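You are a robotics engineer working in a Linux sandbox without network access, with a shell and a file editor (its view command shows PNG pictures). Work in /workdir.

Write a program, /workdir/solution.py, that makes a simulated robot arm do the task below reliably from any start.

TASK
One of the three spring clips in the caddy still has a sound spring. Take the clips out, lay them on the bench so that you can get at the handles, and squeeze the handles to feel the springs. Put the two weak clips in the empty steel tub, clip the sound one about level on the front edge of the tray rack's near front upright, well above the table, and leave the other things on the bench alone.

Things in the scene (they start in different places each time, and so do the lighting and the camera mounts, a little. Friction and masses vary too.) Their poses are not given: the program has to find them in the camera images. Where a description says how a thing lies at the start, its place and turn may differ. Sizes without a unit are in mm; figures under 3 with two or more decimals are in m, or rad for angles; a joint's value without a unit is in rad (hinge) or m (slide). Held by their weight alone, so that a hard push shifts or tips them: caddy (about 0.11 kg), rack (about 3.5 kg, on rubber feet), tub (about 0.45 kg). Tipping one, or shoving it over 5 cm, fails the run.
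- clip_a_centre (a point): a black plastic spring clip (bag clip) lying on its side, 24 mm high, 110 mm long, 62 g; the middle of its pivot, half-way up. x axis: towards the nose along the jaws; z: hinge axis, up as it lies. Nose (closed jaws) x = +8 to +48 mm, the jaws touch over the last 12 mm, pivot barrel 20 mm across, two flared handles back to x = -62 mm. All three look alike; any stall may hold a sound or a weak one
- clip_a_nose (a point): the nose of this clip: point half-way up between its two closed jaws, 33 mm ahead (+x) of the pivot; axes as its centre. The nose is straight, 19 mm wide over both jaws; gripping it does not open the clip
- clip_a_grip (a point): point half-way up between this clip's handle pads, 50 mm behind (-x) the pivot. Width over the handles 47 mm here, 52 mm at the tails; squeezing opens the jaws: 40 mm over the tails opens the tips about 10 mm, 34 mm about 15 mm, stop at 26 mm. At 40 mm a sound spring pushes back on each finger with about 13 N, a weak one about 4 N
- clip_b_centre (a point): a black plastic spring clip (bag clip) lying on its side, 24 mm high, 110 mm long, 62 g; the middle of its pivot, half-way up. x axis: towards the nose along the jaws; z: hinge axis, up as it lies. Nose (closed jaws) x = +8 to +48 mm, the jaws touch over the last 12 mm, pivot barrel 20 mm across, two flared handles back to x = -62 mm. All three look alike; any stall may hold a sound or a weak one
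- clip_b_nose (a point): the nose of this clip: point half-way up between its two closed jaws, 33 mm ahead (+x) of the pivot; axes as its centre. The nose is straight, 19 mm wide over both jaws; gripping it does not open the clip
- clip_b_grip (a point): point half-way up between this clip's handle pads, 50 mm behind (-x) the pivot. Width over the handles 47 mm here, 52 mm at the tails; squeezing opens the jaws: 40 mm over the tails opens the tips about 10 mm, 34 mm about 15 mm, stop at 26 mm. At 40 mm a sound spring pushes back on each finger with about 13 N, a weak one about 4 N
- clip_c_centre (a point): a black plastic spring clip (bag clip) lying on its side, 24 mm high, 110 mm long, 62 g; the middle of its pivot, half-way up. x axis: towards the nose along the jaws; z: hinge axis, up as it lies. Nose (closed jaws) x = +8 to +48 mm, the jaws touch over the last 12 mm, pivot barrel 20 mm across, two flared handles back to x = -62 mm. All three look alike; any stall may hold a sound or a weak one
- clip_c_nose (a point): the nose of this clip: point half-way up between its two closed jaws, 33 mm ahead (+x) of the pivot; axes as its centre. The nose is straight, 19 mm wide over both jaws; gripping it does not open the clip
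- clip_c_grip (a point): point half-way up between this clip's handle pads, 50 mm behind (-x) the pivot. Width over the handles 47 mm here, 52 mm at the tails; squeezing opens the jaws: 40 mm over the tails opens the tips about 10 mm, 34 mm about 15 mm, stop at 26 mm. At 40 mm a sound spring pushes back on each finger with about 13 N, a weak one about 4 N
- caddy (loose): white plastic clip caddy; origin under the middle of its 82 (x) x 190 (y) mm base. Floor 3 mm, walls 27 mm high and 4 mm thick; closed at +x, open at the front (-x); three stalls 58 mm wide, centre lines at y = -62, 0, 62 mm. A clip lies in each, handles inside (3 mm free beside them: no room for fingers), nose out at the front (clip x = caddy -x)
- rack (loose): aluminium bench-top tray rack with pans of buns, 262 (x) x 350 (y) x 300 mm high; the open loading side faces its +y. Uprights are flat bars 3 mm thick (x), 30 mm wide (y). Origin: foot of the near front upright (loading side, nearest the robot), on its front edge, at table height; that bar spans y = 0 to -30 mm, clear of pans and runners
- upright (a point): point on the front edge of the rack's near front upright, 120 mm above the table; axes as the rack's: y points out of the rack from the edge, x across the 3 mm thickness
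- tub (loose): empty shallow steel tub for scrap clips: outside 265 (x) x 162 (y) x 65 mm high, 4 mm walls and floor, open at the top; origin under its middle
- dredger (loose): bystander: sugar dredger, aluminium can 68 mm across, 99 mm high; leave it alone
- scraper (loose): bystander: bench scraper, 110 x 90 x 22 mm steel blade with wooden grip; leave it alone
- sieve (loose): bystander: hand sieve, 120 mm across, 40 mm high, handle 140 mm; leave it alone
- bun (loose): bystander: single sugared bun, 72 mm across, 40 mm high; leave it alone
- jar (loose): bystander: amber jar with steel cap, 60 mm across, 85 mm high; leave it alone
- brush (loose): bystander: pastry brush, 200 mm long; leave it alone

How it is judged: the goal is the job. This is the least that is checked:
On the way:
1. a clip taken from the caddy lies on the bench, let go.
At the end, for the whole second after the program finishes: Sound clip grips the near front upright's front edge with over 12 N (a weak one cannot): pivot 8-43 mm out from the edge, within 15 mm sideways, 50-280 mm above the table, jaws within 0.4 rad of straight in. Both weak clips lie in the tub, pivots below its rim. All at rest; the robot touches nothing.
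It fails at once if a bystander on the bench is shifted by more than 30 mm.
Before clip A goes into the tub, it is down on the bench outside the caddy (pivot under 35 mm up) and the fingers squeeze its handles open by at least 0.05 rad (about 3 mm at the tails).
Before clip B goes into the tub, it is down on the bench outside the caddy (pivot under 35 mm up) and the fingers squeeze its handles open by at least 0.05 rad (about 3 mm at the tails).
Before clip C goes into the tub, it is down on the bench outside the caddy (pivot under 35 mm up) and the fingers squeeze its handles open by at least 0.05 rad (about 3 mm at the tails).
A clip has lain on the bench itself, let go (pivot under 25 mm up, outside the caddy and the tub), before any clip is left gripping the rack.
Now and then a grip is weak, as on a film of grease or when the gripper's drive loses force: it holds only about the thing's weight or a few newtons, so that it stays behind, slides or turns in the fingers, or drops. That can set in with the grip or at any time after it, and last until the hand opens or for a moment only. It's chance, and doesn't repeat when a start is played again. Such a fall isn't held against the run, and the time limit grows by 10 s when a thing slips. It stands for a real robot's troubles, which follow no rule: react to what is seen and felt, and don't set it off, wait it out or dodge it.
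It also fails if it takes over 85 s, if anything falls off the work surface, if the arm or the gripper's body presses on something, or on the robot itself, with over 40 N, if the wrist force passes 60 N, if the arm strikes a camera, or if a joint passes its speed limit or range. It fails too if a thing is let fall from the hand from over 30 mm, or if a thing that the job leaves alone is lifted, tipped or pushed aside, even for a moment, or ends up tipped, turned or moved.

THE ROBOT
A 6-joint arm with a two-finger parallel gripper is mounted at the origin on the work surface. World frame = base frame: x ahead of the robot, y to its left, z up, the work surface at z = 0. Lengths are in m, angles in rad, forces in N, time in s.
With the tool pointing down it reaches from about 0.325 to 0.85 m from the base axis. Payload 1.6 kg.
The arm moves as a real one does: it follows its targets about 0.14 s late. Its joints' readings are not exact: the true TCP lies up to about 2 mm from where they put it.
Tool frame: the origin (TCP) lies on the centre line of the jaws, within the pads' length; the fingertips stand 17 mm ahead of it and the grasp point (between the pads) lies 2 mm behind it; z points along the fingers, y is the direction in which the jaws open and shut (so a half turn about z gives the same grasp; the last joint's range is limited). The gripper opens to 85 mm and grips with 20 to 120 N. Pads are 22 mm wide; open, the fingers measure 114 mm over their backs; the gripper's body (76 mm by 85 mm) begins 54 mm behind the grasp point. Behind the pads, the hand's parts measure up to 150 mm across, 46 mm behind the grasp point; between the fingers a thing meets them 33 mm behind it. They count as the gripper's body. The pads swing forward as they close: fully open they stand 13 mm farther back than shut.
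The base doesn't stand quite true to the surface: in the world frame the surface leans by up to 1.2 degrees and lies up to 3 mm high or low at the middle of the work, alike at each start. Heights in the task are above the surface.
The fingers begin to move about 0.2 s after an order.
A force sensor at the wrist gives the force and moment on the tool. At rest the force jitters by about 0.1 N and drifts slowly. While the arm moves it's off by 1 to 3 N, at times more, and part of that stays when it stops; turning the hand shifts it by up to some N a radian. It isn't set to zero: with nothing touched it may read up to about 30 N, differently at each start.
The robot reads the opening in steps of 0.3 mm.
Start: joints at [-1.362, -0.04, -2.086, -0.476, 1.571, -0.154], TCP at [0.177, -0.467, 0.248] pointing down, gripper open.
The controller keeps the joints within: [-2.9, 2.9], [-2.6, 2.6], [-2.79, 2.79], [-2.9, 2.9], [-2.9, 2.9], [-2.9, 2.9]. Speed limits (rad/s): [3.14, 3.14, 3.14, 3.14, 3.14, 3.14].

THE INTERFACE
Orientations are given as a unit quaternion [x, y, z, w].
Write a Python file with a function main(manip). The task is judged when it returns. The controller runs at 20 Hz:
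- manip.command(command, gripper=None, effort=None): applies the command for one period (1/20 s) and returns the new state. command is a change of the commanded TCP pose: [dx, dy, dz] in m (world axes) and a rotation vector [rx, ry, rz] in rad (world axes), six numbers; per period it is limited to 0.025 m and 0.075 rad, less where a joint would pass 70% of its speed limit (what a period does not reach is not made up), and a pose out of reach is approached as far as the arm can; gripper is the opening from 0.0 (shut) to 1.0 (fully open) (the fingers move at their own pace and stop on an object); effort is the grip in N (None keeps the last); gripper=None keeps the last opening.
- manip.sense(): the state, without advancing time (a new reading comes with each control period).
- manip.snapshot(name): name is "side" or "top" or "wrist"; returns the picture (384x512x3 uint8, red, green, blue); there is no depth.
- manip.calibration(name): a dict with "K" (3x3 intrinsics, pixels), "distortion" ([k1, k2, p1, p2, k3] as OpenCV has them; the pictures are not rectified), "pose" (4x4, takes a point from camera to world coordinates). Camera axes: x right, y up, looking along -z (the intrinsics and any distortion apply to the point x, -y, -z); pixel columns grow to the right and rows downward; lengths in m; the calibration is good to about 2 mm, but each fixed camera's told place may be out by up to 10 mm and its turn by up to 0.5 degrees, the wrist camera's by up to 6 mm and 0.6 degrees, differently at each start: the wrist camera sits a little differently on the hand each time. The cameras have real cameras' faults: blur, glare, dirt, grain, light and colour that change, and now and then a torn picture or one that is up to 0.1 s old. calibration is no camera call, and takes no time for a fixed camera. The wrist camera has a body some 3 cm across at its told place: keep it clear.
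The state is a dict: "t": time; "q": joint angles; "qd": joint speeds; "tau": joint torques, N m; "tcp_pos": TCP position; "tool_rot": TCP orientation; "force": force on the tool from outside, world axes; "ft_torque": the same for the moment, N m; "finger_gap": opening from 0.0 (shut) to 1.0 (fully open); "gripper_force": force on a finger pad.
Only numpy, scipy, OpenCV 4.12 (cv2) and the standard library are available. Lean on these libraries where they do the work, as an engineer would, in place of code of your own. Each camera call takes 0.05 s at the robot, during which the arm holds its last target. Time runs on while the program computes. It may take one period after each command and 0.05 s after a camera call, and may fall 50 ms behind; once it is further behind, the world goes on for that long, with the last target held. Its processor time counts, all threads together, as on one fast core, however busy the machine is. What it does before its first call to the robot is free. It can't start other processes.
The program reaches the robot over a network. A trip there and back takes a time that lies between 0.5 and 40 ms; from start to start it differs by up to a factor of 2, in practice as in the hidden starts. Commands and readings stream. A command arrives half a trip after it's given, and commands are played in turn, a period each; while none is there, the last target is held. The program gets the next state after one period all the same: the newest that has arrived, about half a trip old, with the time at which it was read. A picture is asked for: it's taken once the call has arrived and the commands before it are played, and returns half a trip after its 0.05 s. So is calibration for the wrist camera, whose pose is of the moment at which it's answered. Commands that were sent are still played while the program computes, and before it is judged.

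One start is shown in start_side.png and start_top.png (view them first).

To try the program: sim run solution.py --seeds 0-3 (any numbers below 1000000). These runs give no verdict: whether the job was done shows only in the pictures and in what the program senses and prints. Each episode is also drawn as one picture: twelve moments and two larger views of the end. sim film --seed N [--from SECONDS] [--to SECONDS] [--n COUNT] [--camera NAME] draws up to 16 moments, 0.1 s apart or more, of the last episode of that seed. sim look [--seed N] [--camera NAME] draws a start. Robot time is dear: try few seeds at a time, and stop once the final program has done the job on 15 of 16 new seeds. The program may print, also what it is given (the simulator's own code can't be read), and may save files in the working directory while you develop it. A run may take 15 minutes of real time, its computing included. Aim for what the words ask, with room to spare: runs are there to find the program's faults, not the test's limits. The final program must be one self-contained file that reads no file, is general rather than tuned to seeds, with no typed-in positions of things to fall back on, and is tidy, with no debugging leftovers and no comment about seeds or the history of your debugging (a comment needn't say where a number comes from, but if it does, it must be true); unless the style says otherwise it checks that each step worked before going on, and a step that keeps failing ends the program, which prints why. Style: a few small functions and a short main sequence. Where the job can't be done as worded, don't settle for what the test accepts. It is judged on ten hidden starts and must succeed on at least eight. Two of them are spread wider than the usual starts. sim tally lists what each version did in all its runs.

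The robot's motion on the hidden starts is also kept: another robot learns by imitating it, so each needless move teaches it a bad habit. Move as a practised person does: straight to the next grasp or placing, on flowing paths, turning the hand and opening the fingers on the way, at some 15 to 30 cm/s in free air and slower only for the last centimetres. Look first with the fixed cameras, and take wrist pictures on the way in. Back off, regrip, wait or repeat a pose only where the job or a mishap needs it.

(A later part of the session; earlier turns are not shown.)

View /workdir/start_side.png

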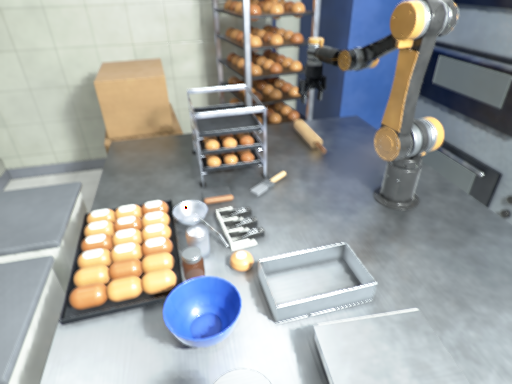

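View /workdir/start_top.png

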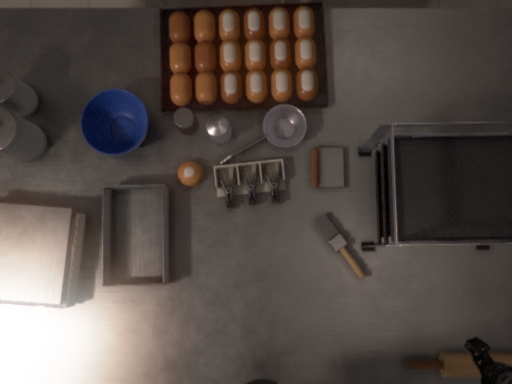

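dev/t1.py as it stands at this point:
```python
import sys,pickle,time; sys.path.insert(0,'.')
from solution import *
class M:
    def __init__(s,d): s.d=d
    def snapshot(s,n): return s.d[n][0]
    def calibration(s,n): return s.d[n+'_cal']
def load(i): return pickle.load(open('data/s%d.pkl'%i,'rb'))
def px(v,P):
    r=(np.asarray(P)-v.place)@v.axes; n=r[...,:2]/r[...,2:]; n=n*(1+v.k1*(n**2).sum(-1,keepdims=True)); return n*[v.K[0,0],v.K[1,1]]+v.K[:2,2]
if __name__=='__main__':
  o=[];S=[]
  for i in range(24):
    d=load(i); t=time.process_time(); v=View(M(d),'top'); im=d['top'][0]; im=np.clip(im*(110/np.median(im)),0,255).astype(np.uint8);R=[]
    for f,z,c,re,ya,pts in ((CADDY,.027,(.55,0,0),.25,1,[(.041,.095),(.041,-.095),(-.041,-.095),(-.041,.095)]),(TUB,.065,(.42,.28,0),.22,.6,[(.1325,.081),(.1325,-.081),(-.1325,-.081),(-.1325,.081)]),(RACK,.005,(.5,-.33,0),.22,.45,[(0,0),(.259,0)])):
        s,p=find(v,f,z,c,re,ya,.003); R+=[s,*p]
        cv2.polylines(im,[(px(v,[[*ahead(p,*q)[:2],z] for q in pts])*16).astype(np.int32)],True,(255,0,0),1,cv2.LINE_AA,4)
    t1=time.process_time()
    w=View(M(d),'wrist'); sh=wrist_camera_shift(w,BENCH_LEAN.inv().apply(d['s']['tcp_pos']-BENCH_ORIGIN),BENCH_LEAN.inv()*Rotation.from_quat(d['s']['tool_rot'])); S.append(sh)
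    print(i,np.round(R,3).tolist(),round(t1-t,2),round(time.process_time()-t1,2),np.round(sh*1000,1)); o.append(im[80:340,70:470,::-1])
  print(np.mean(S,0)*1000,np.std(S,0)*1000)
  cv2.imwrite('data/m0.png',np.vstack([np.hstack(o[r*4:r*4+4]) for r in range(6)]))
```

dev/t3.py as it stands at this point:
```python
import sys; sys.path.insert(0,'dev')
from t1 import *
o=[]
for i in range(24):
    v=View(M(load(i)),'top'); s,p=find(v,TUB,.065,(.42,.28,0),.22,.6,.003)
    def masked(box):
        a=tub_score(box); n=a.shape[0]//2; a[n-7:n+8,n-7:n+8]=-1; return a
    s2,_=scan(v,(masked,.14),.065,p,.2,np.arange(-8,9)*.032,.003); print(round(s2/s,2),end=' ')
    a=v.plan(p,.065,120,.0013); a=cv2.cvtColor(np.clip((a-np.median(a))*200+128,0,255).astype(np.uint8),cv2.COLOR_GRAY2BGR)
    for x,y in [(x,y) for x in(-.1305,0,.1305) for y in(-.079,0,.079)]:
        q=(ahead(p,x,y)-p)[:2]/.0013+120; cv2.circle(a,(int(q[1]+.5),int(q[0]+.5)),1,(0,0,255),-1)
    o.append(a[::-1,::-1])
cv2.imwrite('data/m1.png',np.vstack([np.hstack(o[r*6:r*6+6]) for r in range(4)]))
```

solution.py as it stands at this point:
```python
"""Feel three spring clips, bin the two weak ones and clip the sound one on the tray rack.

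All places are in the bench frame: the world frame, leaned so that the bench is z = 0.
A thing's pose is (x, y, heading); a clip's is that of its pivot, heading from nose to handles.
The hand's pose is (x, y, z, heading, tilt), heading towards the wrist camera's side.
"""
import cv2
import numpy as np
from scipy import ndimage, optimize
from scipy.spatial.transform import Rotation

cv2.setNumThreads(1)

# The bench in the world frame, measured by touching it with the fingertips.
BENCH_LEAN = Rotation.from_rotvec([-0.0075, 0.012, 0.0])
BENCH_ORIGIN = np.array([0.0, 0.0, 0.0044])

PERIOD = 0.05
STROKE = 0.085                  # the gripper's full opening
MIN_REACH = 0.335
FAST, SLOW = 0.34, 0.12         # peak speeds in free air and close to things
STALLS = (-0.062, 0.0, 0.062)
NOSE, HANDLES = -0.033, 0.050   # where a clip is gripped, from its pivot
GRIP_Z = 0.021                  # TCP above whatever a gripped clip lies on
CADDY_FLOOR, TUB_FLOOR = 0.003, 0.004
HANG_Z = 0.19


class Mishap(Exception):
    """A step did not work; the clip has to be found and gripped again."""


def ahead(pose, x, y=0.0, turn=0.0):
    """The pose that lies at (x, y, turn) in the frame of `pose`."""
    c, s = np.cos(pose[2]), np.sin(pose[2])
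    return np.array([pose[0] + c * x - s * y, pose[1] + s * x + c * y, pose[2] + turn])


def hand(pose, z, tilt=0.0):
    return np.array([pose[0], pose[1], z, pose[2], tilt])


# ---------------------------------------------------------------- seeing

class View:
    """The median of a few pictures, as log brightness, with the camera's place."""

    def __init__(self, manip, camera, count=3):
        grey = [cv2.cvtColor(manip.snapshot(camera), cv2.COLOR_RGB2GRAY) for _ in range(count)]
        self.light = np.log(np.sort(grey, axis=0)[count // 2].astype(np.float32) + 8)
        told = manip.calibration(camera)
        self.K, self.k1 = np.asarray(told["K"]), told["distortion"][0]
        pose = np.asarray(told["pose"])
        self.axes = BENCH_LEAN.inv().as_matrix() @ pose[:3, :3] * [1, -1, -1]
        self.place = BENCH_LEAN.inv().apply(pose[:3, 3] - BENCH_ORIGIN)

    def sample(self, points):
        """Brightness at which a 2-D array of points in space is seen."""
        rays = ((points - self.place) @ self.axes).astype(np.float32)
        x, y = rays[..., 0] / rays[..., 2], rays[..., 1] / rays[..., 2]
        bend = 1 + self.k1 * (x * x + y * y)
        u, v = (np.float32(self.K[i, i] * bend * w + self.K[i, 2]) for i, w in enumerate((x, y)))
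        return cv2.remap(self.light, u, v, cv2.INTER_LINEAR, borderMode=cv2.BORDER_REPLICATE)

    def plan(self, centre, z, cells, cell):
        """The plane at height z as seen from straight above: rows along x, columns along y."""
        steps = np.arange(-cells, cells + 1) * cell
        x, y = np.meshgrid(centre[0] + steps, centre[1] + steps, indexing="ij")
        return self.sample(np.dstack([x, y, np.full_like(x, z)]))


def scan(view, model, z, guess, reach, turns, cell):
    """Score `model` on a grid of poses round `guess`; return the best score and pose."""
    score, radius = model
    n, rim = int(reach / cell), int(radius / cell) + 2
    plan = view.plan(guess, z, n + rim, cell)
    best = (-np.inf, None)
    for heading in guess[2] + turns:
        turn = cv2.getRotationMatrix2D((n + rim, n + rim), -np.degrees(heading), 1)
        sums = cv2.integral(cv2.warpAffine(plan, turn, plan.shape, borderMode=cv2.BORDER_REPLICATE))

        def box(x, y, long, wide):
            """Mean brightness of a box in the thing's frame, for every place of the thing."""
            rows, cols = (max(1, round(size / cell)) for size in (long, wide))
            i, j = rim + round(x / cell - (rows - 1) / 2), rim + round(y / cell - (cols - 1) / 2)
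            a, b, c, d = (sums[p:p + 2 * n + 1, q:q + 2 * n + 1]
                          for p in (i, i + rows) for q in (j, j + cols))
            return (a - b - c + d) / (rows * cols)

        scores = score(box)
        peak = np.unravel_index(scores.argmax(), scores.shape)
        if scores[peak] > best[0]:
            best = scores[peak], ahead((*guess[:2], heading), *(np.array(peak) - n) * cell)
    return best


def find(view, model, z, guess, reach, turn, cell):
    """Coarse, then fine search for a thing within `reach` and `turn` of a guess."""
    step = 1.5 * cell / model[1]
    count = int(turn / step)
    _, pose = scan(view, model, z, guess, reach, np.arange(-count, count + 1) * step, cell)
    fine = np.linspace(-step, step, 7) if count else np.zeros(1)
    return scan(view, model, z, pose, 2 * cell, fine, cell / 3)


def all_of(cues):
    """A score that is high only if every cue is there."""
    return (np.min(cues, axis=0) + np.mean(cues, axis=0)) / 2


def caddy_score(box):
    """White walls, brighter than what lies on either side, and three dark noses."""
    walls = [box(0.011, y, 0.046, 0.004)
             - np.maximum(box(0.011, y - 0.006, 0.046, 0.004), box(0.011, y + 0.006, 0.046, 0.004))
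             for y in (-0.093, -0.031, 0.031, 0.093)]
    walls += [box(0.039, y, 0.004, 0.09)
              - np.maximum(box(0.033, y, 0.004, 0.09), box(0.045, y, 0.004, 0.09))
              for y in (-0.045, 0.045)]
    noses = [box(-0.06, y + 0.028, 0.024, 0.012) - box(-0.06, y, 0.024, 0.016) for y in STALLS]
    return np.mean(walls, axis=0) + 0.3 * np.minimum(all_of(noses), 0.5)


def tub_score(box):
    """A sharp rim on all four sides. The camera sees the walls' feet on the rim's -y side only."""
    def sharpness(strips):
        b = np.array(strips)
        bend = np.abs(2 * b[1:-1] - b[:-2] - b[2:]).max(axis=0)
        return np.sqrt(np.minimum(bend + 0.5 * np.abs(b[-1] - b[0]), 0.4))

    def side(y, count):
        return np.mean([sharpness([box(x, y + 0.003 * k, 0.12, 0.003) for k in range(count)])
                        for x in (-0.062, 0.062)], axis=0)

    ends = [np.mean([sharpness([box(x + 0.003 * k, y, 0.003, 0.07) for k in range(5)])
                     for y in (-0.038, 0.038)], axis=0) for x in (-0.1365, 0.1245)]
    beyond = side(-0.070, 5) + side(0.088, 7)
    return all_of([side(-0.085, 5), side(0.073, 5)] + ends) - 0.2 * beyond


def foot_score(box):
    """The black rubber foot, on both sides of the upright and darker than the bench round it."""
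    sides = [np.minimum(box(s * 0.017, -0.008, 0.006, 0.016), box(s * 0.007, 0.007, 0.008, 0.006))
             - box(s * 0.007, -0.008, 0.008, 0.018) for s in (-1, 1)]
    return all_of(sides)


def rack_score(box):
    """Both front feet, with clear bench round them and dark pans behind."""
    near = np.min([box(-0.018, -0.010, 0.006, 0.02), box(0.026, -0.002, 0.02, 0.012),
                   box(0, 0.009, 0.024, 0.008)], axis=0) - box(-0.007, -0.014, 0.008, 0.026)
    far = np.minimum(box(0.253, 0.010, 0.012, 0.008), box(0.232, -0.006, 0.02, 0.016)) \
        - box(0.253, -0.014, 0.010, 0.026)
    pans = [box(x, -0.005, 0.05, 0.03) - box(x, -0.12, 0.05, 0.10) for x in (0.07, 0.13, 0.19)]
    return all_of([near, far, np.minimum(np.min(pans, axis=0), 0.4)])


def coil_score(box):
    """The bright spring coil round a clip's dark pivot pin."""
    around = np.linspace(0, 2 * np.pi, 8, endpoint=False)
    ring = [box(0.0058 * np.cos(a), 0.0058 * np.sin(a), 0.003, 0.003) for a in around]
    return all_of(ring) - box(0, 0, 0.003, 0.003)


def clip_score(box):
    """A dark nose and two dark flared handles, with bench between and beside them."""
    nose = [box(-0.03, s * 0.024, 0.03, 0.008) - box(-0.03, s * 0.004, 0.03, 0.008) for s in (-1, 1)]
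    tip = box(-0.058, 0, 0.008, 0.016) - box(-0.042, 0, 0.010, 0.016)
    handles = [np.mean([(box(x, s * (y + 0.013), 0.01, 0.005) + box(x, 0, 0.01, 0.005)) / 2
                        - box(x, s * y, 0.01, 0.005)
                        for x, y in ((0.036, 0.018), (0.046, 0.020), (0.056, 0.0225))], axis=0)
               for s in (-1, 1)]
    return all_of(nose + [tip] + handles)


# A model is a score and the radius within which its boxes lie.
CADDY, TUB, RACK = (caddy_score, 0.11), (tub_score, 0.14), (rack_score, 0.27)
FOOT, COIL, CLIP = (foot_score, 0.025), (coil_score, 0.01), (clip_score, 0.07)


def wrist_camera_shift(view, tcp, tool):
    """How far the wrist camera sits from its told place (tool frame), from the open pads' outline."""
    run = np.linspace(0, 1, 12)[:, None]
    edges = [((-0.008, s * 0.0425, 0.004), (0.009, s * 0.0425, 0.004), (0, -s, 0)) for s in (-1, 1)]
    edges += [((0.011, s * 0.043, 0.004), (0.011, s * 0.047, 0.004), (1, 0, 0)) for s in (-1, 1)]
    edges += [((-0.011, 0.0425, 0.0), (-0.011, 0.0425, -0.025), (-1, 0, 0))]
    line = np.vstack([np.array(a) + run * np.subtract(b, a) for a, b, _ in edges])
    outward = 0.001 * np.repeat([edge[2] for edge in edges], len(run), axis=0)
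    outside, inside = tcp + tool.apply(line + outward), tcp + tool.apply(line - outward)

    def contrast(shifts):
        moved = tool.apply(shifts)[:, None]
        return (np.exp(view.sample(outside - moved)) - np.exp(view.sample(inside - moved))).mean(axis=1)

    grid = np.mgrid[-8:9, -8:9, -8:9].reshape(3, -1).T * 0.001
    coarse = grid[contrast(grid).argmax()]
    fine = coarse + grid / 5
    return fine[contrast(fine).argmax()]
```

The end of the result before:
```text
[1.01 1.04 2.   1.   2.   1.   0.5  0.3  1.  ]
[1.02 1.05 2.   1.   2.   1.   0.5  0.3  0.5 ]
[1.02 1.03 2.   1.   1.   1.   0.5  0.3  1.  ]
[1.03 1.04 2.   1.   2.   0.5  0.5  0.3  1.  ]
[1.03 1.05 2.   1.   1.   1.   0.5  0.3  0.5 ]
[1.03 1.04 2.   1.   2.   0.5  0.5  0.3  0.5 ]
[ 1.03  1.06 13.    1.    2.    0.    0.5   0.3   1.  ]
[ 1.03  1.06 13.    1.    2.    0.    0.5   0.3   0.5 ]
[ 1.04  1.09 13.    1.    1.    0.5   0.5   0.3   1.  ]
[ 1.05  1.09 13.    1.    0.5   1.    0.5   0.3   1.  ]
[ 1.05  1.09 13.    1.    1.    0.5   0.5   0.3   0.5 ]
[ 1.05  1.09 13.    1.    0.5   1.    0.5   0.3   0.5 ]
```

```bash
cd /workdir; cat > dev/t4.py <<'E'
import sys,itertools; sys.path.insert(0,'dev')
from t1 import *
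V=[View(M(load(i)),'top') for i in range(24)]
GT=pickle.load(open('data/tubgt.pkl','rb'))
def feats(z):
  F=[]
  for v,g in zip(V,GT):
    def f(box):
        ks=np.arange(-2,3)*.003
        S=[[[box(x,y+k,.12,.003) for k in ks] for x in(-.062,.062)] for y in(-.079,.079)]+[[[box(x+k,y,.003,.07) for k in ks] for y in(-.038,.038)] for x in(-.1305,.1305)]
        F.append(np.array(S,np.float32)); return S[0][0][0]
    scan(v,(f,.14),z,g,.15,np.zeros(1),.003)
  F=np.array(F); b=[F[:,:,:,k] for k in range(5)]
  return np.abs(b[3]-b[1]),np.maximum(0,np.max([2*b[k]-b[k-1]-b[k+1] for k in(1,2,3)],0)),np.maximum(0,2*b[2]-b[0]-b[4]),sum(np.abs(b[k+1]-b[k]) for k in range(4))
A,B=feats(.065),feats(.002)
n=A[0].shape[-1]//2; res=[]
for ws,wr,w0,wt,c,pw,wf in itertools.product((0,1),(0,1,2),(0,1),(0,.5),(.15,.3,.6),(.5,1),(.5,1)):
    if ws+wr+w0+wt==0: continue
    def sc(X):
        s=(np.minimum(ws*X[0]+wr*X[1]+w0*X[2]+wt*X[3],c)**pw).mean(2); return ((s.min(1)+s.mean(1))/2)
    s=(sc(A)+wf*sc(B))**(1/pw)
    a=s[:,n-2:n+3,n-2:n+3].max((1,2)); s[:,n-3:n+4,n-3:n+4]=0; r=s.max((1,2))/a
    res.append((np.sort(r)[-3:].mean(),r.max(),r.argmax(),ws,wr,w0,wt,c,pw,wf))
for r in sorted(res)[:12]: print(np.round(r,2))
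o=[]
for i in (2,11,12,13,15,22):
    p=GT[i]; g=np.dstack(np.meshgrid(np.linspace(-.1,.1,60),np.linspace(.12,-.12,480),indexing='ij')); c,s=np.cos(p[2]),np.sin(p[2])
    P=np.dstack([g@np.array([[c,s],[-s,c]])+p[:2],np.full(g.shape[:2],.065)]); a=V[i].sample(P); pr=a.mean(0); im=np.full((200,480,3),255,np.uint8)
    cv2.polylines(im,[np.c_[np.arange(480),100-(pr-np.median(pr))*150].astype(np.int32)],False,0)
    for x in (240-158,240+158): cv2.line(im,(x,0),(x,200),(0,0,255))
    o.append(np.vstack([im,cv2.cvtColor(np.clip((a-np.median(a))*200+128,0,255).astype(np.uint8),8)]))
cv2.imwrite('data/m1.png',np.vstack([np.hstack(o[:3]),np.hstack(o[3:])]))
E
python3 dev/t4.py
```

View /workdir/data/m1.png

```text
[1.   1.   1.   1.   1.   0.   0.5  0.15 0.5  0.5 ]
[1.   1.   1.   1.   1.   0.   0.5  0.15 1.   0.5 ]
[1.   1.   1.   1.   1.   0.   0.5  0.15 1.   1.  ]
[1.   1.   0.   1.   1.   0.   0.5  0.15 0.5  1.  ]
[1.   1.   0.   1.   2.   0.   0.5  0.15 1.   0.5 ]
[1.   1.   0.   1.   2.   1.   0.5  0.15 1.   0.5 ]
[1.   1.   0.   1.   2.   0.   0.5  0.15 0.5  0.5 ]
[1.   1.   0.   1.   2.   1.   0.5  0.15 0.5  0.5 ]
[1.   1.   0.   1.   2.   0.   0.5  0.15 1.   1.  ]
[1.   1.   0.   1.   2.   1.   0.5  0.15 1.   1.  ]
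[1.   1.   0.   1.   2.   0.   0.5  0.15 0.5  1.  ]
[1.   1.   0.   1.   2.   1.   0.5  0.15 0.5  1.  ]
```

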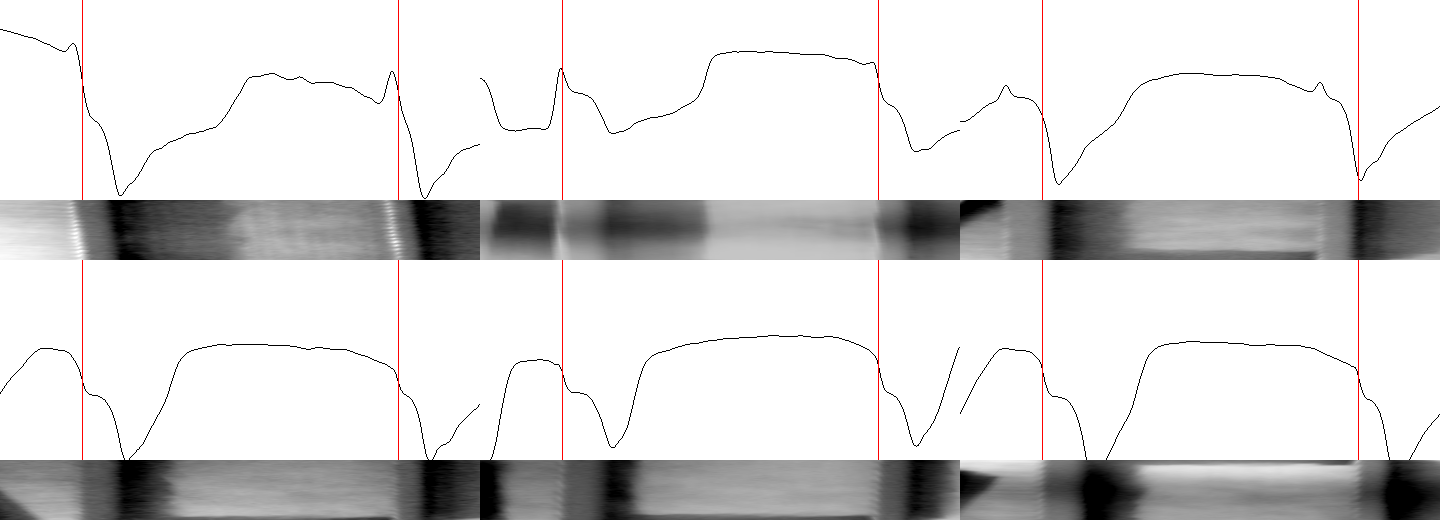

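```bash
cd /workdir; python3 - <<'E'
s=open('solution.py').read()
a=s.index('def tub_score'); b=s.index('def foot_score')
s=s[:a]+'''def rim_score(box):
    """The tub's rim: sharper than a shadow's edge, on all four sides."""
    def sharpness(strip):
        b = np.array([strip(0.003 * k) for k in range(-2, 3)])
        return np.sqrt(np.clip((2 * b[1:-1] - b[:-2] - b[2:]).max(axis=0), 0, 0.3))

    sides = [np.mean([sharpness(lambda d: box(x, y + d, 0.08, 0.003)) for x in (-0.085, 0, 0.085)], 0)
             for y in (-0.079, 0.079)]
    ends = [np.mean([sharpness(lambda d: box(x + d, y, 0.003, 0.07)) for y in (-0.038, 0.038)], 0)
            for x in (-0.1305, 0.1305)]
    return all_of(sides + ends)


def wall_score(box):
    """The dark line along the foot of each of the tub's long walls, on its visible side."""
    return all_of([box(x, y + 0.009, 0.11, 0.006) + box(x, y - 0.015, 0.11, 0.009)
                   - 2 * box(x, y, 0.11, 0.006) for x in (-0.058, 0.058) for y in (-0.083, 0.075)])


'''+s[b:]
s=s.replace("CADDY, TUB, RACK = (caddy_score, 0.11), (tub_score, 0.14), (rack_score, 0.27)","CADDY, RIM, WALLS = (caddy_score, 0.11), (rim_score, 0.14), (wall_score, 0.14)\nRACK = (rack_score, 0.27)")
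s+='''

def find_tub(top):
    """The rim is easily taken for a wall's foot, so the walls' feet settle the sideways place."""
    score, rim = find(top, RIM, 0.065, (0.42, 0.28, 0), 0.22, 0.6, 0.003)
    _, walls = find(top, WALLS, 0.002, rim, 0.03, 0.07, 0.003)
    along = (rim - walls)[:2] @ [np.cos(walls[2]), np.sin(walls[2])]
    return score, ahead(walls, along)
'''
open('solution.py','w').write(s)
t=open('dev/t3.py').read()
t=t.replace("find(v,TUB,.065,(.42,.28,0),.22,.6,.003)","find_tub(v)").replace("print(round(s2/s,2),end=' ')","print(i,round(s,2),round(s2/s,2),np.round(p-GT[i],3))").replace('tub_score','rim_score').replace("o=[]","o=[];GT=pickle.load(open('data/tubgt.pkl','rb'))")
open('dev/t3.py','w').write(t)
E
python3 dev/t3.py
```

```text
0 0.32 0.78 [0.002 0.    0.009]
1 0.39 0.66 [0.005 0.017 0.001]
2 0.34 0.79 [-0.008  0.004 -0.027]
3 0.45 0.6 [-0.002  0.002  0.016]
4 0.44 0.71 [-0.001  0.005  0.002]
5 0.36 0.78 [-0.005  0.011  0.016]
6 0.43 0.67 [-0.004  0.001 -0.004]
7 0.46 0.68 [-0.002  0.004 -0.008]
8 0.4 0.91 [-0.003  0.003 -0.019]
9 0.45 0.65 [0.    0.001 0.019]
10 0.42 0.65 [-0.002  0.002 -0.011]
11 0.36 0.76 [-0.001  0.001  0.003]
12 0.36 0.68 [0.001 0.019 0.009]
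13 0.33 0.82 [0.001 0.001 0.004]
14 0.43 0.76 [-0.     0.003  0.003]
15 0.36 0.79 [0.002 0.    0.013]
16 0.35 0.8 [ 0.001  0.002 -0.006]
17 0.41 0.63 [-0.002  0.002 -0.014]
18 0.37 0.75 [-0.002  0.004  0.01 ]
19 0.47 0.62 [-0.002  0.009  0.065]
20 0.37 0.83 [-0.001  0.001  0.015]
21 0.44 0.71 [-0.002  0.01   0.066]
22 0.36 0.81 [-0.003  0.001  0.003]
23 0.4 1.03 [-0.006 -0.027  0.004]
```

```bash
cd /workdir; python3 - <<'E'
s=open('solution.py').read()
a=s.index('def scan'); b=s.index('def all_of')
s=s[:a]+'''def scan(view, model, guess, reach, turns, cell, base):
    """Score a model on a grid of poses round `guess`; return the best score and pose."""
    score, radius, heights = model
    n, rim = int(reach / cell), int(radius / cell) + 2
    plans = [view.plan(guess, base + z, n + rim, cell) for z in heights]

    def box_means(plan, heading):
        turn = cv2.getRotationMatrix2D((n + rim, n + rim), -np.degrees(heading), 1)
        sums = cv2.integral(cv2.warpAffine(plan, turn, plan.shape, borderMode=cv2.BORDER_REPLICATE))

        def box(x, y, long, wide):
            """Mean brightness of a box in the thing's frame, for every place of the thing."""
            rows, cols = (max(1, round(size / cell)) for size in (long, wide))
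            i, j = rim + round(x / cell - (rows - 1) / 2), rim + round(y / cell - (cols - 1) / 2)
            a, b, c, d = (sums[p:p + 2 * n + 1, q:q + 2 * n + 1]
                          for p in (i, i + rows) for q in (j, j + cols))
            return np.float32(a - b - c + d) / (rows * cols)
        return box

    best = (-np.inf, None)
    for heading in guess[2] + turns:
        scores = score(*(box_means(plan, heading) for plan in plans))
        peak = np.unravel_index(scores.argmax(), scores.shape)
        if scores[peak] > best[0]:
            best = scores[peak], ahead((*guess[:2], heading), *(np.array(peak) - n) * cell)
    return best


def find(view, model, guess, reach, turn, cell, base=0.0):
    """Coarse, then fine search for a thing within `reach` and `turn` of a guess."""
    step = 1.5 * cell / model[1]
    count = int(turn / step)
    _, pose = scan(view, model, guess, reach, np.arange(-count, count + 1) * step, cell, base)
    fine = np.linspace(-step, step, 7) if count else np.zeros(1)
    return scan(view, model, pose, 2 * cell, fine, cell / 3, base)


'''+s[b:]
a=s.index('def rim_score'); b=s.index('def foot_score')
s=s[:a]+'''def tub_score(rim, floor):
    """A sharp rim all round, and a dark line on the visible side of each long wall's foot."""
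    def sharpness(strip):
        b = np.array([strip(0.003 * k) for k in range(-2, 3)])
        return np.sqrt(np.clip((2 * b[1:-1] - b[:-2] - b[2:]).max(axis=0), 0, 0.3))

    sides = [np.mean([sharpness(lambda d: rim(x, y + d, 0.08, 0.003)) for x in (-0.085, 0, 0.085)], 0)
             for y in (-0.079, 0.079)]
    ends = [np.mean([sharpness(lambda d: rim(x + d, y, 0.003, 0.07)) for y in (-0.038, 0.038)], 0)
            for x in (-0.1305, 0.1305)]
    feet = [floor(x, y + 0.009, 0.11, 0.006) + floor(x, y - 0.015, 0.11, 0.009)
            - 2 * floor(x, y, 0.11, 0.006) for x in (-0.058, 0.058) for y in (-0.083, 0.075)]
    return all_of(sides + ends) + 0.5 * all_of(np.clip(feet, 0, 0.35))


'''+s[b:]
a=s.index('# A model is'); b=s.index('def wrist_camera_shift')
s=s[:a]+'''# A model: its score, the radius within which its boxes lie, the heights of the planes it looks at.
CADDY = (caddy_score, 0.11, [0.027])
TUB = (tub_score, 0.14, [0.065, 0.002])
RACK = (rack_score, 0.27, [0.005])
FOOT = (foot_score, 0.025, [0.005])
COIL = (coil_score, 0.01, [0.025])
CLIP = (clip_score, 0.07, [0.020])


'''+s[b:]
s=s[:s.index('\n\ndef find_tub')]
open('solution.py','w').write(s)
t=open('dev/t3.py').read()
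t=t.replace("find_tub(v)","find(v,TUB,(.42,.28,0),.22,.6,.003)").replace('def masked(box)','def masked(*box)').replace('rim_score(box)','tub_score(*box)').replace("scan(v,(masked,.14),.065,p,.2,np.arange(-8,9)*.032,.003)","scan(v,(masked,*TUB[1:]),p,.2,np.arange(-8,9)*.032,.003,0)")
open('dev/t3.py','w').write(t)
E
python3 dev/t3.py
```

```text
0 0.49 0.78 [ 0.002 -0.     0.03 ]
1 0.56 0.66 [0.005 0.019 0.001]
2 0.51 0.85 [-0.008  0.005 -0.038]
3 0.56 0.67 [-0.002  0.002  0.005]
4 0.55 0.7 [-0.001  0.004 -0.009]
5 0.52 0.77 [ 0.001  0.009 -0.005]
6 0.6 0.77 [-0.004  0.001  0.007]
7 0.6 0.71 [-0.002  0.004 -0.019]
8 0.57 0.92 [-0.003  0.004 -0.019]
9 0.61 0.74 [ 0.     0.002 -0.003]
10 0.55 0.7 [-0.002  0.004 -0.021]
11 0.49 0.78 [-0.001  0.002 -0.008]
12 0.56 0.68 [ 0.003  0.015 -0.002]
13 0.49 0.78 [ 0.002 -0.001 -0.007]
14 0.61 0.83 [-0.     0.003  0.003]
15 0.54 0.79 [ 0.002 -0.002  0.013]
16 0.52 0.78 [ 0.001 -0.    -0.006]
17 0.59 0.73 [-0.003  0.003 -0.036]
18 0.55 0.83 [-0.003  0.001  0.01 ]
19 0.58 0.56 [-0.002  0.005  0.011]
20 0.54 0.73 [-0.001 -0.001  0.015]
21 0.52 0.71 [-0.001  0.007  0.013]
22 0.53 0.75 [-0.003  0.002 -0.008]
23 0.45 0.68 [-0.001  0.006  0.014]
```

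```bash
cd /workdir; cat >> solution.py <<'E'


# ---------------------------------------------------------------- moving

def orientation(pose):
    return Rotation.from_euler("ZYX", [pose[3], pose[4], np.pi])


class Robot:
    """Smooth moves, finger moves and wrist pictures; keeps the commanded hand pose."""

    def __init__(self, manip):
        self.manip, self.state = manip, manip.sense()
        tcp = BENCH_LEAN.inv().apply(self.state["tcp_pos"] - BENCH_ORIGIN)
        self.pose = np.r_[tcp, self.tool.as_euler("ZYX")[:2]]
        self.sent = self.tool
        self.camera_shift = wrist_camera_shift(View(manip, "wrist"), tcp, self.tool)

    @property
    def tool(self):
        return BENCH_LEAN.inv() * Rotation.from_quat(self.state["tool_rot"])

    @property
    def gap(self):
        return self.state["finger_gap"] * STROKE

    def step(self, pose, gap=None):
        turn = (orientation(pose) * self.sent.inv()).as_rotvec()
        change = BENCH_LEAN.apply([pose[:3] - self.pose[:3], turn]).ravel()
        self.state = self.manip.command(change, None if gap is None else gap / STROKE, EFFORT)
        self.pose, self.sent = pose, orientation(pose)

    def move(self, *legs, gap=None, until=None):
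        """Flow through legs of (pose, peak speed), each starting before the last has ended.

        Returns True if `until` stopped the move.
        """
        start = self.pose
        ways = np.diff([start] + [pose for pose, _ in legs], axis=0)
        spans = np.array([max(0.35, 1.57 * np.linalg.norm(way[:3]) / speed,
                              1.57 * np.linalg.norm(way[3:]) / TURN_RATE)
                          for way, (_, speed) in zip(ways, legs)])
        begins = np.r_[0, np.cumsum(spans[:-1] - 0.45 * np.minimum(spans[:-1], spans[1:]))]
        for t in np.arange(PERIOD, begins[-1] + spans[-1] + PERIOD, PERIOD):
            pose = start + (1 - np.cos(np.pi * np.clip((t - begins) / spans, 0, 1))) / 2 @ ways
            pose[:2] *= max(1, MIN_REACH / np.hypot(*pose[:2]))
            self.step(pose, gap)
            if until and until():
                return True
        return False

    def hold(self, seconds, gap=None):
        for _ in range(round(seconds / PERIOD)):
            self.step(self.pose, gap)

    def fingers(self, gap, rise=0.0):
        """Order an opening, lifting the hand by `rise`, and wait until the fingers have stopped."""
        gaps = []
        for k in range(40):
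            self.step(self.pose + [0, 0, rise / 4 * (2 <= k < 6), 0, 0], gap)
            gaps.append(self.gap)
            if k >= 6 and np.ptp(gaps[-3:]) < 0.0005:
                return

    def look(self, settle=0.15):
        self.hold(settle)
        view = View(self.manip, "wrist")
        view.place += self.tool.apply(self.camera_shift)
        return view


# ---------------------------------------------------------------- the job

def outline(pose, x0, x1, y0, y1):
    """Points that fill a rectangle in the frame of `pose`."""
    return ahead(pose, *np.mgrid[x0:x1:0.01, y0:y1:0.01].reshape(2, -1), np.zeros(1))


def free_spot(top, solids, near):
    """A clip pose on bare bench, with room for the open hand, as close to `near` as there is one."""
    cells, cell, centre = 90, 0.004, np.array([0.42, 0.0])
    plan = top.plan(centre, 0.01, cells, cell)
    taken = ndimage.gaussian_gradient_magnitude(plan, 1.2) > 0.035
    taken = ndimage.binary_opening(taken, np.ones((2, 2)))
    x, y = np.mgrid[-cells:cells + 1, -cells:cells + 1] * cell + centre[:, None, None]
    for (px, py, heading), (x0, x1, y0, y1) in solids:
        u = (x - px) * np.cos(heading) + (y - py) * np.sin(heading)
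        v = (y - py) * np.cos(heading) - (x - px) * np.sin(heading)
        taken |= (x0 < u) & (u < x1) & (y0 < v) & (v < y1)
    room = ndimage.distance_transform_edt(~taken) * cell
    poses = np.array([a.ravel() for a in np.broadcast_arrays(
        x[::2, ::2, None], y[::2, ::2, None], np.linspace(-0.6, 1.8, 13))])
    cost = np.hypot(*(poses[:2].T - near[:2]).T) + 0.05 * np.abs(poses[2] - near[2]) \
        + 0.04 * np.abs(poses[2] - np.pi / 2)
    for grip in (NOSE, HANDLES):
        place = ahead(poses, grip)[:2]
        clear = ndimage.map_coordinates(room, (place - centre[:, None]) / cell + cells, order=1)
        cost += 20 * np.maximum(0, 0.075 - clear) + 100 * np.maximum(0, 0.345 - np.hypot(*place))
    return poses[:, cost.argmin()]


def take_out(robot, clip, spot):
    nose = ahead(clip, NOSE)
    z = CADDY_FLOOR + GRIP_Z
    robot.move((hand(nose, 0.055), FAST), (hand(nose, z), SLOW), gap=0.04)
    robot.fingers(0.0)
    print("nose", robot.gap, robot.state["gripper_force"])
    there = ahead(spot, NOSE)
    robot.move((hand(ahead(nose, -0.03), z + 0.035), 0.2), (hand(there, z + 0.03), FAST),
               (hand(there, GRIP_Z + 0.0015), SLOW))
    print("nose", robot.gap, robot.state["gripper_force"])
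    robot.fingers(0.068)
    view = robot.look(0)
    print("laid", spot, find(view, CLIP, spot, 0.02, 0.3, 0.0015), find(view, COIL, spot, 0.012, 0, 0.001))


def squeeze(robot, clip):
    robot.move((hand(ahead(clip, HANDLES), GRIP_Z), 0.22), gap=0.068)
    robot.fingers(0.040, rise=0.002)
    force = robot.state["gripper_force"]
    print("squeeze", robot.gap, force)
    robot.fingers(0.0, rise=0.002)
    print("stop", robot.gap, robot.state["gripper_force"])
    robot.look(0)
    return force > 8


def put_in_tub(robot, place):
    grip = ahead(place, 0.039)
    up = robot.pose.copy()
    up[2] = 0.11
    robot.move((up, FAST), (hand(grip, 0.11), FAST), (hand(grip, TUB_FLOOR + GRIP_Z + 0.006), 0.2))
    robot.fingers(0.062)
    robot.look(0)
    robot.move((hand(grip, 0.11), FAST))


def hang(robot, rack):
    up = robot.pose.copy()
    up[2] = 0.11
    robot.move((up, FAST), (hand(ahead(rack, 0, 0.135, np.pi / 2), HANG_Z, 0.45), FAST))
    score, foot = find(robot.look(), FOOT, rack, 0.025, 0, 0.0015)
    print("foot", rack, score, foot)
    robot.move((hand(ahead(foot, 0, 0.115, np.pi / 2), HANG_Z), 0.2),
               (hand(ahead(foot, 0, 0.075, np.pi / 2), HANG_Z), 0.08))
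    robot.look()
    robot.fingers(0.049)
    print("on bar", robot.gap, robot.state["gripper_force"])
    robot.fingers(0.068)
    robot.move((hand(ahead(foot, 0, 0.135, np.pi / 2), HANG_Z), 0.2))


def main(manip):
    top = View(manip, "top")
    _, caddy = find(top, CADDY, (0.55, 0, 0), 0.25, 1.0, 0.003)
    _, tub = find(top, TUB, (0.42, 0.28, 0), 0.22, 0.6, 0.003)
    _, rack = find(top, RACK, (0.5, -0.33, 0), 0.22, 0.45, 0.003)
    robot = Robot(manip)
    print(caddy, tub, rack, robot.camera_shift)
    via = ahead(rack, -0.12, 0.10)
    via[2] = -0.5
    robot.move((hand(via, 0.245), FAST), (hand(ahead(caddy, -0.075), 0.11), FAST), gap=0.04)
    view = robot.look()
    score, seen = find(view, CADDY, caddy, 0.03, 0.1, 0.002)
    error = np.r_[(seen - caddy)[:2], 0]
    print("caddy", score, seen - caddy)
    top.place += error
    caddy, tub, rack = seen, tub + error, rack + error
    solids = [(caddy, (-0.08, 0.041, -0.095, 0.095)), (tub, (-0.145, 0.145, -0.095, 0.095)),
              (rack, (-0.04, 0.3, -0.35, 0.04))]
    places = [ahead(tub, x, 0, np.pi / 2) for x in (0.05, -0.05)]
    clips = []
    for y in STALLS:
        guess = ahead(caddy, -0.028, y)
        score, clip = find(view, COIL, guess, 0.009, 0, 0.001, CADDY_FLOOR)
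        print("coil", score, clip - guess)
        clips.append(clip)
    for clip in clips:
        spot = free_spot(top, solids, ahead(clip, -0.1))
        take_out(robot, clip, spot)
        if squeeze(robot, spot):
            hang(robot, rack)
        else:
            put_in_tub(robot, places.pop(0))
        if clip is not clips[-1]:
            robot.move((hand(ahead(caddy, -0.075), 0.11), FAST), gap=0.04)
E
sed -i 's/^HANG_Z = 0.19/HANG_Z = 0.19\nEFFORT = 40\nTURN_RATE = 1.35/' solution.py
cat > dev/log.py <<'E'
import sys,pickle,time,numpy as np
sys.path.insert(0,'/workdir'); sys.dont_write_bytecode=True
import solution
np.set_printoptions(precision=4,suppress=True,linewidth=160)
class W:
    def __init__(s,m): s.m=m; s.log=[]; s.views=[]; s.buf=[]
    def sense(s): return s.m.sense()
    def command(s,c,g=None,e=None):
        r=s.m.command(c,g,e); s.log.append((np.array(c),g,r)); return r
    def snapshot(s,n): im=s.m.snapshot(n); s.buf.append(im); return im
    def calibration(s,n):
        c=s.m.calibration(n); s.views.append((n,s.buf,c,s.m.sense())); s.buf=[]; return c
def main(m,W=W):
    w=W(m); f='data/log_%d.pkl'%time.time_ns(); print(f)
    try: solution.main(w)
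    finally:
        print('end',w.sense()['t'])
        pickle.dump((w.log,w.views),open(f,'wb'))
E
cat > dev/run.sh <<'E'
#!/bin/bash
cd /workdir; sim run ${2:-dev/log.py} --seeds $1 > data/out.txt; python3 - <<'P'
import re,os
t=open('data/out.txt').read()
for blk in re.split(r'(?m)^(?=seed \d+:)',t):
    m=re.match(r'seed (\d+):',blk); f=re.search(r'data/log_\d+.pkl',blk)
    if m and f and os.path.exists(f[0]): os.rename(f[0],'data/L%s.pkl'%m[1])
print(re.sub(r'.*data/log_\d+.pkl\n','',t))
P
E
chmod +x dev/run.sh
cat > dev/t5.py <<'E'
import sys; sys.path.insert(0,'dev')
from t1 import *
o=[]
for i in range(24):
    top=View(M(load(i)),'top')
    _, caddy = find(top, CADDY, (0.55, 0, 0), 0.25, 1.0, 0.003)
    _, tub = find(top, TUB, (0.42, 0.28, 0), 0.22, 0.6, 0.003)
    _, rack = find(top, RACK, (0.5, -0.33, 0), 0.22, 0.45, 0.003)
    solids = [(caddy, (-0.08, 0.041, -0.095, 0.095)), (tub, (-0.145, 0.145, -0.095, 0.095)),(rack, (-0.04, 0.3, -0.35, 0.04))]
    a=top.plan((.42,0),.01,90,.004); tk=ndimage.binary_opening(ndimage.gaussian_gradient_magnitude(a, 1.2) > 0.035,np.ones((2,2)))
    a=cv2.cvtColor(np.clip((a-np.median(a))*150+128,0,255).astype(np.uint8),8); a[tk,0]=255; a=cv2.resize(a,None,fx=1.4,fy=1.4)
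    f=lambda p:tuple(int(v) for v in (((p[:2]-(.42,0))/.004+90.5)*1.4)[::-1])
    for y in STALLS:
        t=time.time(); s=free_spot(top,solids,ahead(caddy,-.128,y)); t=time.time()-t
        cv2.polylines(a,[np.array([f(ahead(s,*q)) for q in((-.048,0),(.062,.026),(.062,-.026))])],True,(0,0,255))
    o.append(a[::-1,::-1])
print(t)
cv2.imwrite('data/m1.png',np.vstack([np.hstack(o[r*6:r*6+6]) for r in range(4)]))
E
python3 dev/t5.py
```

View /workdir/data/m1.png

```text
0.01973748207092285
```

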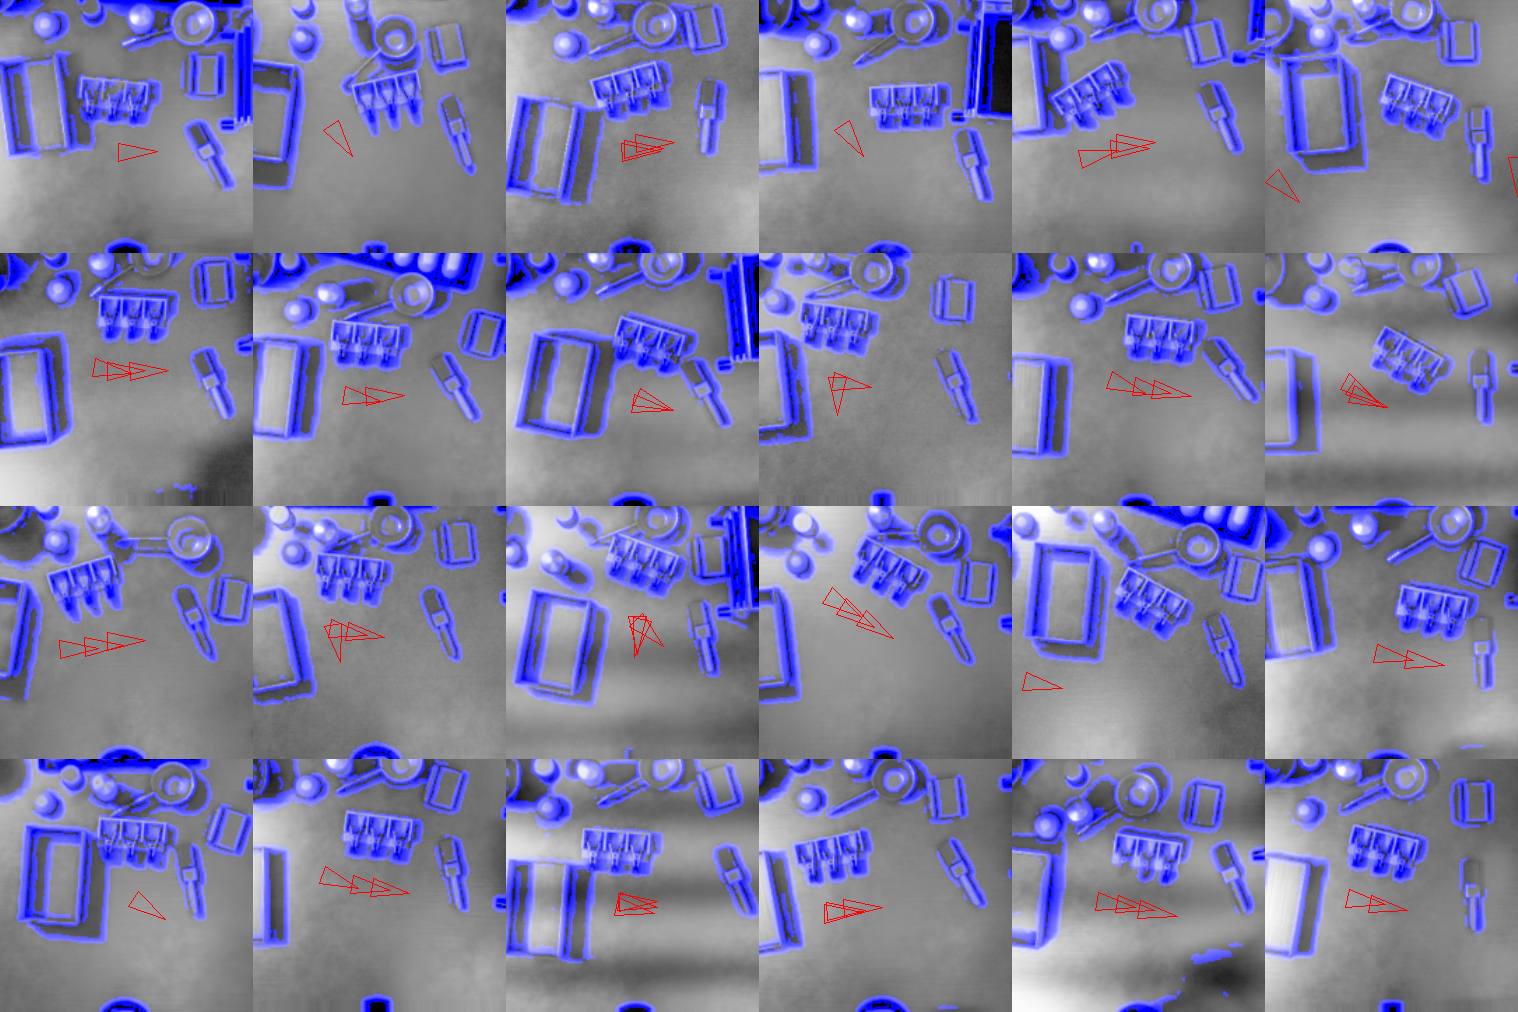

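```bash
cd /workdir; python3 - <<'E'
s=open('solution.py').read()
a=s.index('def outline'); b=s.index('def free_spot'); s=s[:a]+s[b:]
a=s.index('    for grip in (NOSE, HANDLES):'); b=s.index('    return poses[:, cost')
s=s[:a]+'''    for point in [(u, v) for u in (-0.045, -0.01, 0.025, 0.06) for v in (-0.045, 0, 0.045)]:
        cell_of = (ahead(poses, *point)[:2] - centre[:, None]) / cell + cells
        cost += 5 * np.maximum(0, 0.022 - ndimage.map_coordinates(room, cell_of, order=1))
    for grip in (NOSE, HANDLES):
        cost += 100 * np.maximum(0, MIN_REACH + 0.005 - np.hypot(*ahead(poses, grip)[:2]))
'''+s[b:]
s=s.replace("(tub, (-0.145, 0.145, -0.095, 0.095))","(tub, (-0.15, 0.15, -0.1, 0.1))")
open('solution.py','w').write(s)
E
sed -i 's/(-0.145, 0.145, -0.095, 0.095)/(-0.15, 0.15, -0.1, 0.1)/' dev/t5.py; python3 dev/t5.py; dev/run.sh 0
```

View /workdir/data/m1.png

```text
0.08227705955505371
seed 0: ran (38.14 s, 0.54 s of it while the program computed)
  peaks (forces smoothed over 0.04 s; joint_speed as a share of its limit): {'wrist_N': 11.8, 'joint_speed': 0.62}
  printed:
    [ 0.509   0.0353 -0.0955] [0.4794 0.2572 0.1393] [ 0.424 -0.277  0.   ] [ 0.0046 -0.0028  0.0026]
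    caddy 0.42644668 [-0.0026  0.0009  0.    ]
    coil 0.30422592 [ 0.0013 -0.0005  0.    ]
    coil 0.40610456 [ 0.0011 -0.0021  0.    ]
    coil 0.34025812 [ 0.0005 -0.0014  0.    ]
    nose 0.01719010538641686 41.82835936546326
    nose 0.01719010538641686 41.35127663612366
    laid [ 0.348 -0.016  1.6  ] (np.float32(0.4900725), array([ 0.3491, -0.019 ,  1.6   ])) (np.float32(0.4857297), array([ 0.349, -0.017,  1.6  ]))
    squeeze 0.04011024590163934 2.5920340899028815
    stop 0.023523302107728336 40.66457523498684
    nose 0.01749168618266979 43.256011605262756
    nose 0.01749168618266979 42.51647472381592
    laid [0.348 0.008 1.6  ] (np.float32(0.49880415), array([0.3496, 0.005 , 1.6   ])) (np.float32(0.5330119), array([0.3497, 0.007 , 1.6   ]))
    squeeze 0.04011024590163934 10.319089530967176
    stop 0.024428044496487118 39.963454264216125
    foot [ 0.4214 -0.2761  0.    ] 0.3409295 [ 0.4229 -0.2711  0.    ]
    on bar 0.048856088992974236 0.1146836971747689
    nose 0.01749168618266979 42.54291594028473
    nose 0.01749168618266979 42.024933099746704
    laid [0.348 0.008 1.6  ] (np.float32(0.48098174), array([0.3487, 0.005 , 1.6214])) (np.float32(0.5308342), array([0.349 , 0.0067, 1.6   ]))
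    squeeze 0.04011024590163934 2.5476653306395747
    stop 0.023824882903981267 41.460773383732885
    end 36.7917
seed 0 drawn, picture: /workdir/pics/film_28_0.png
1 run
```

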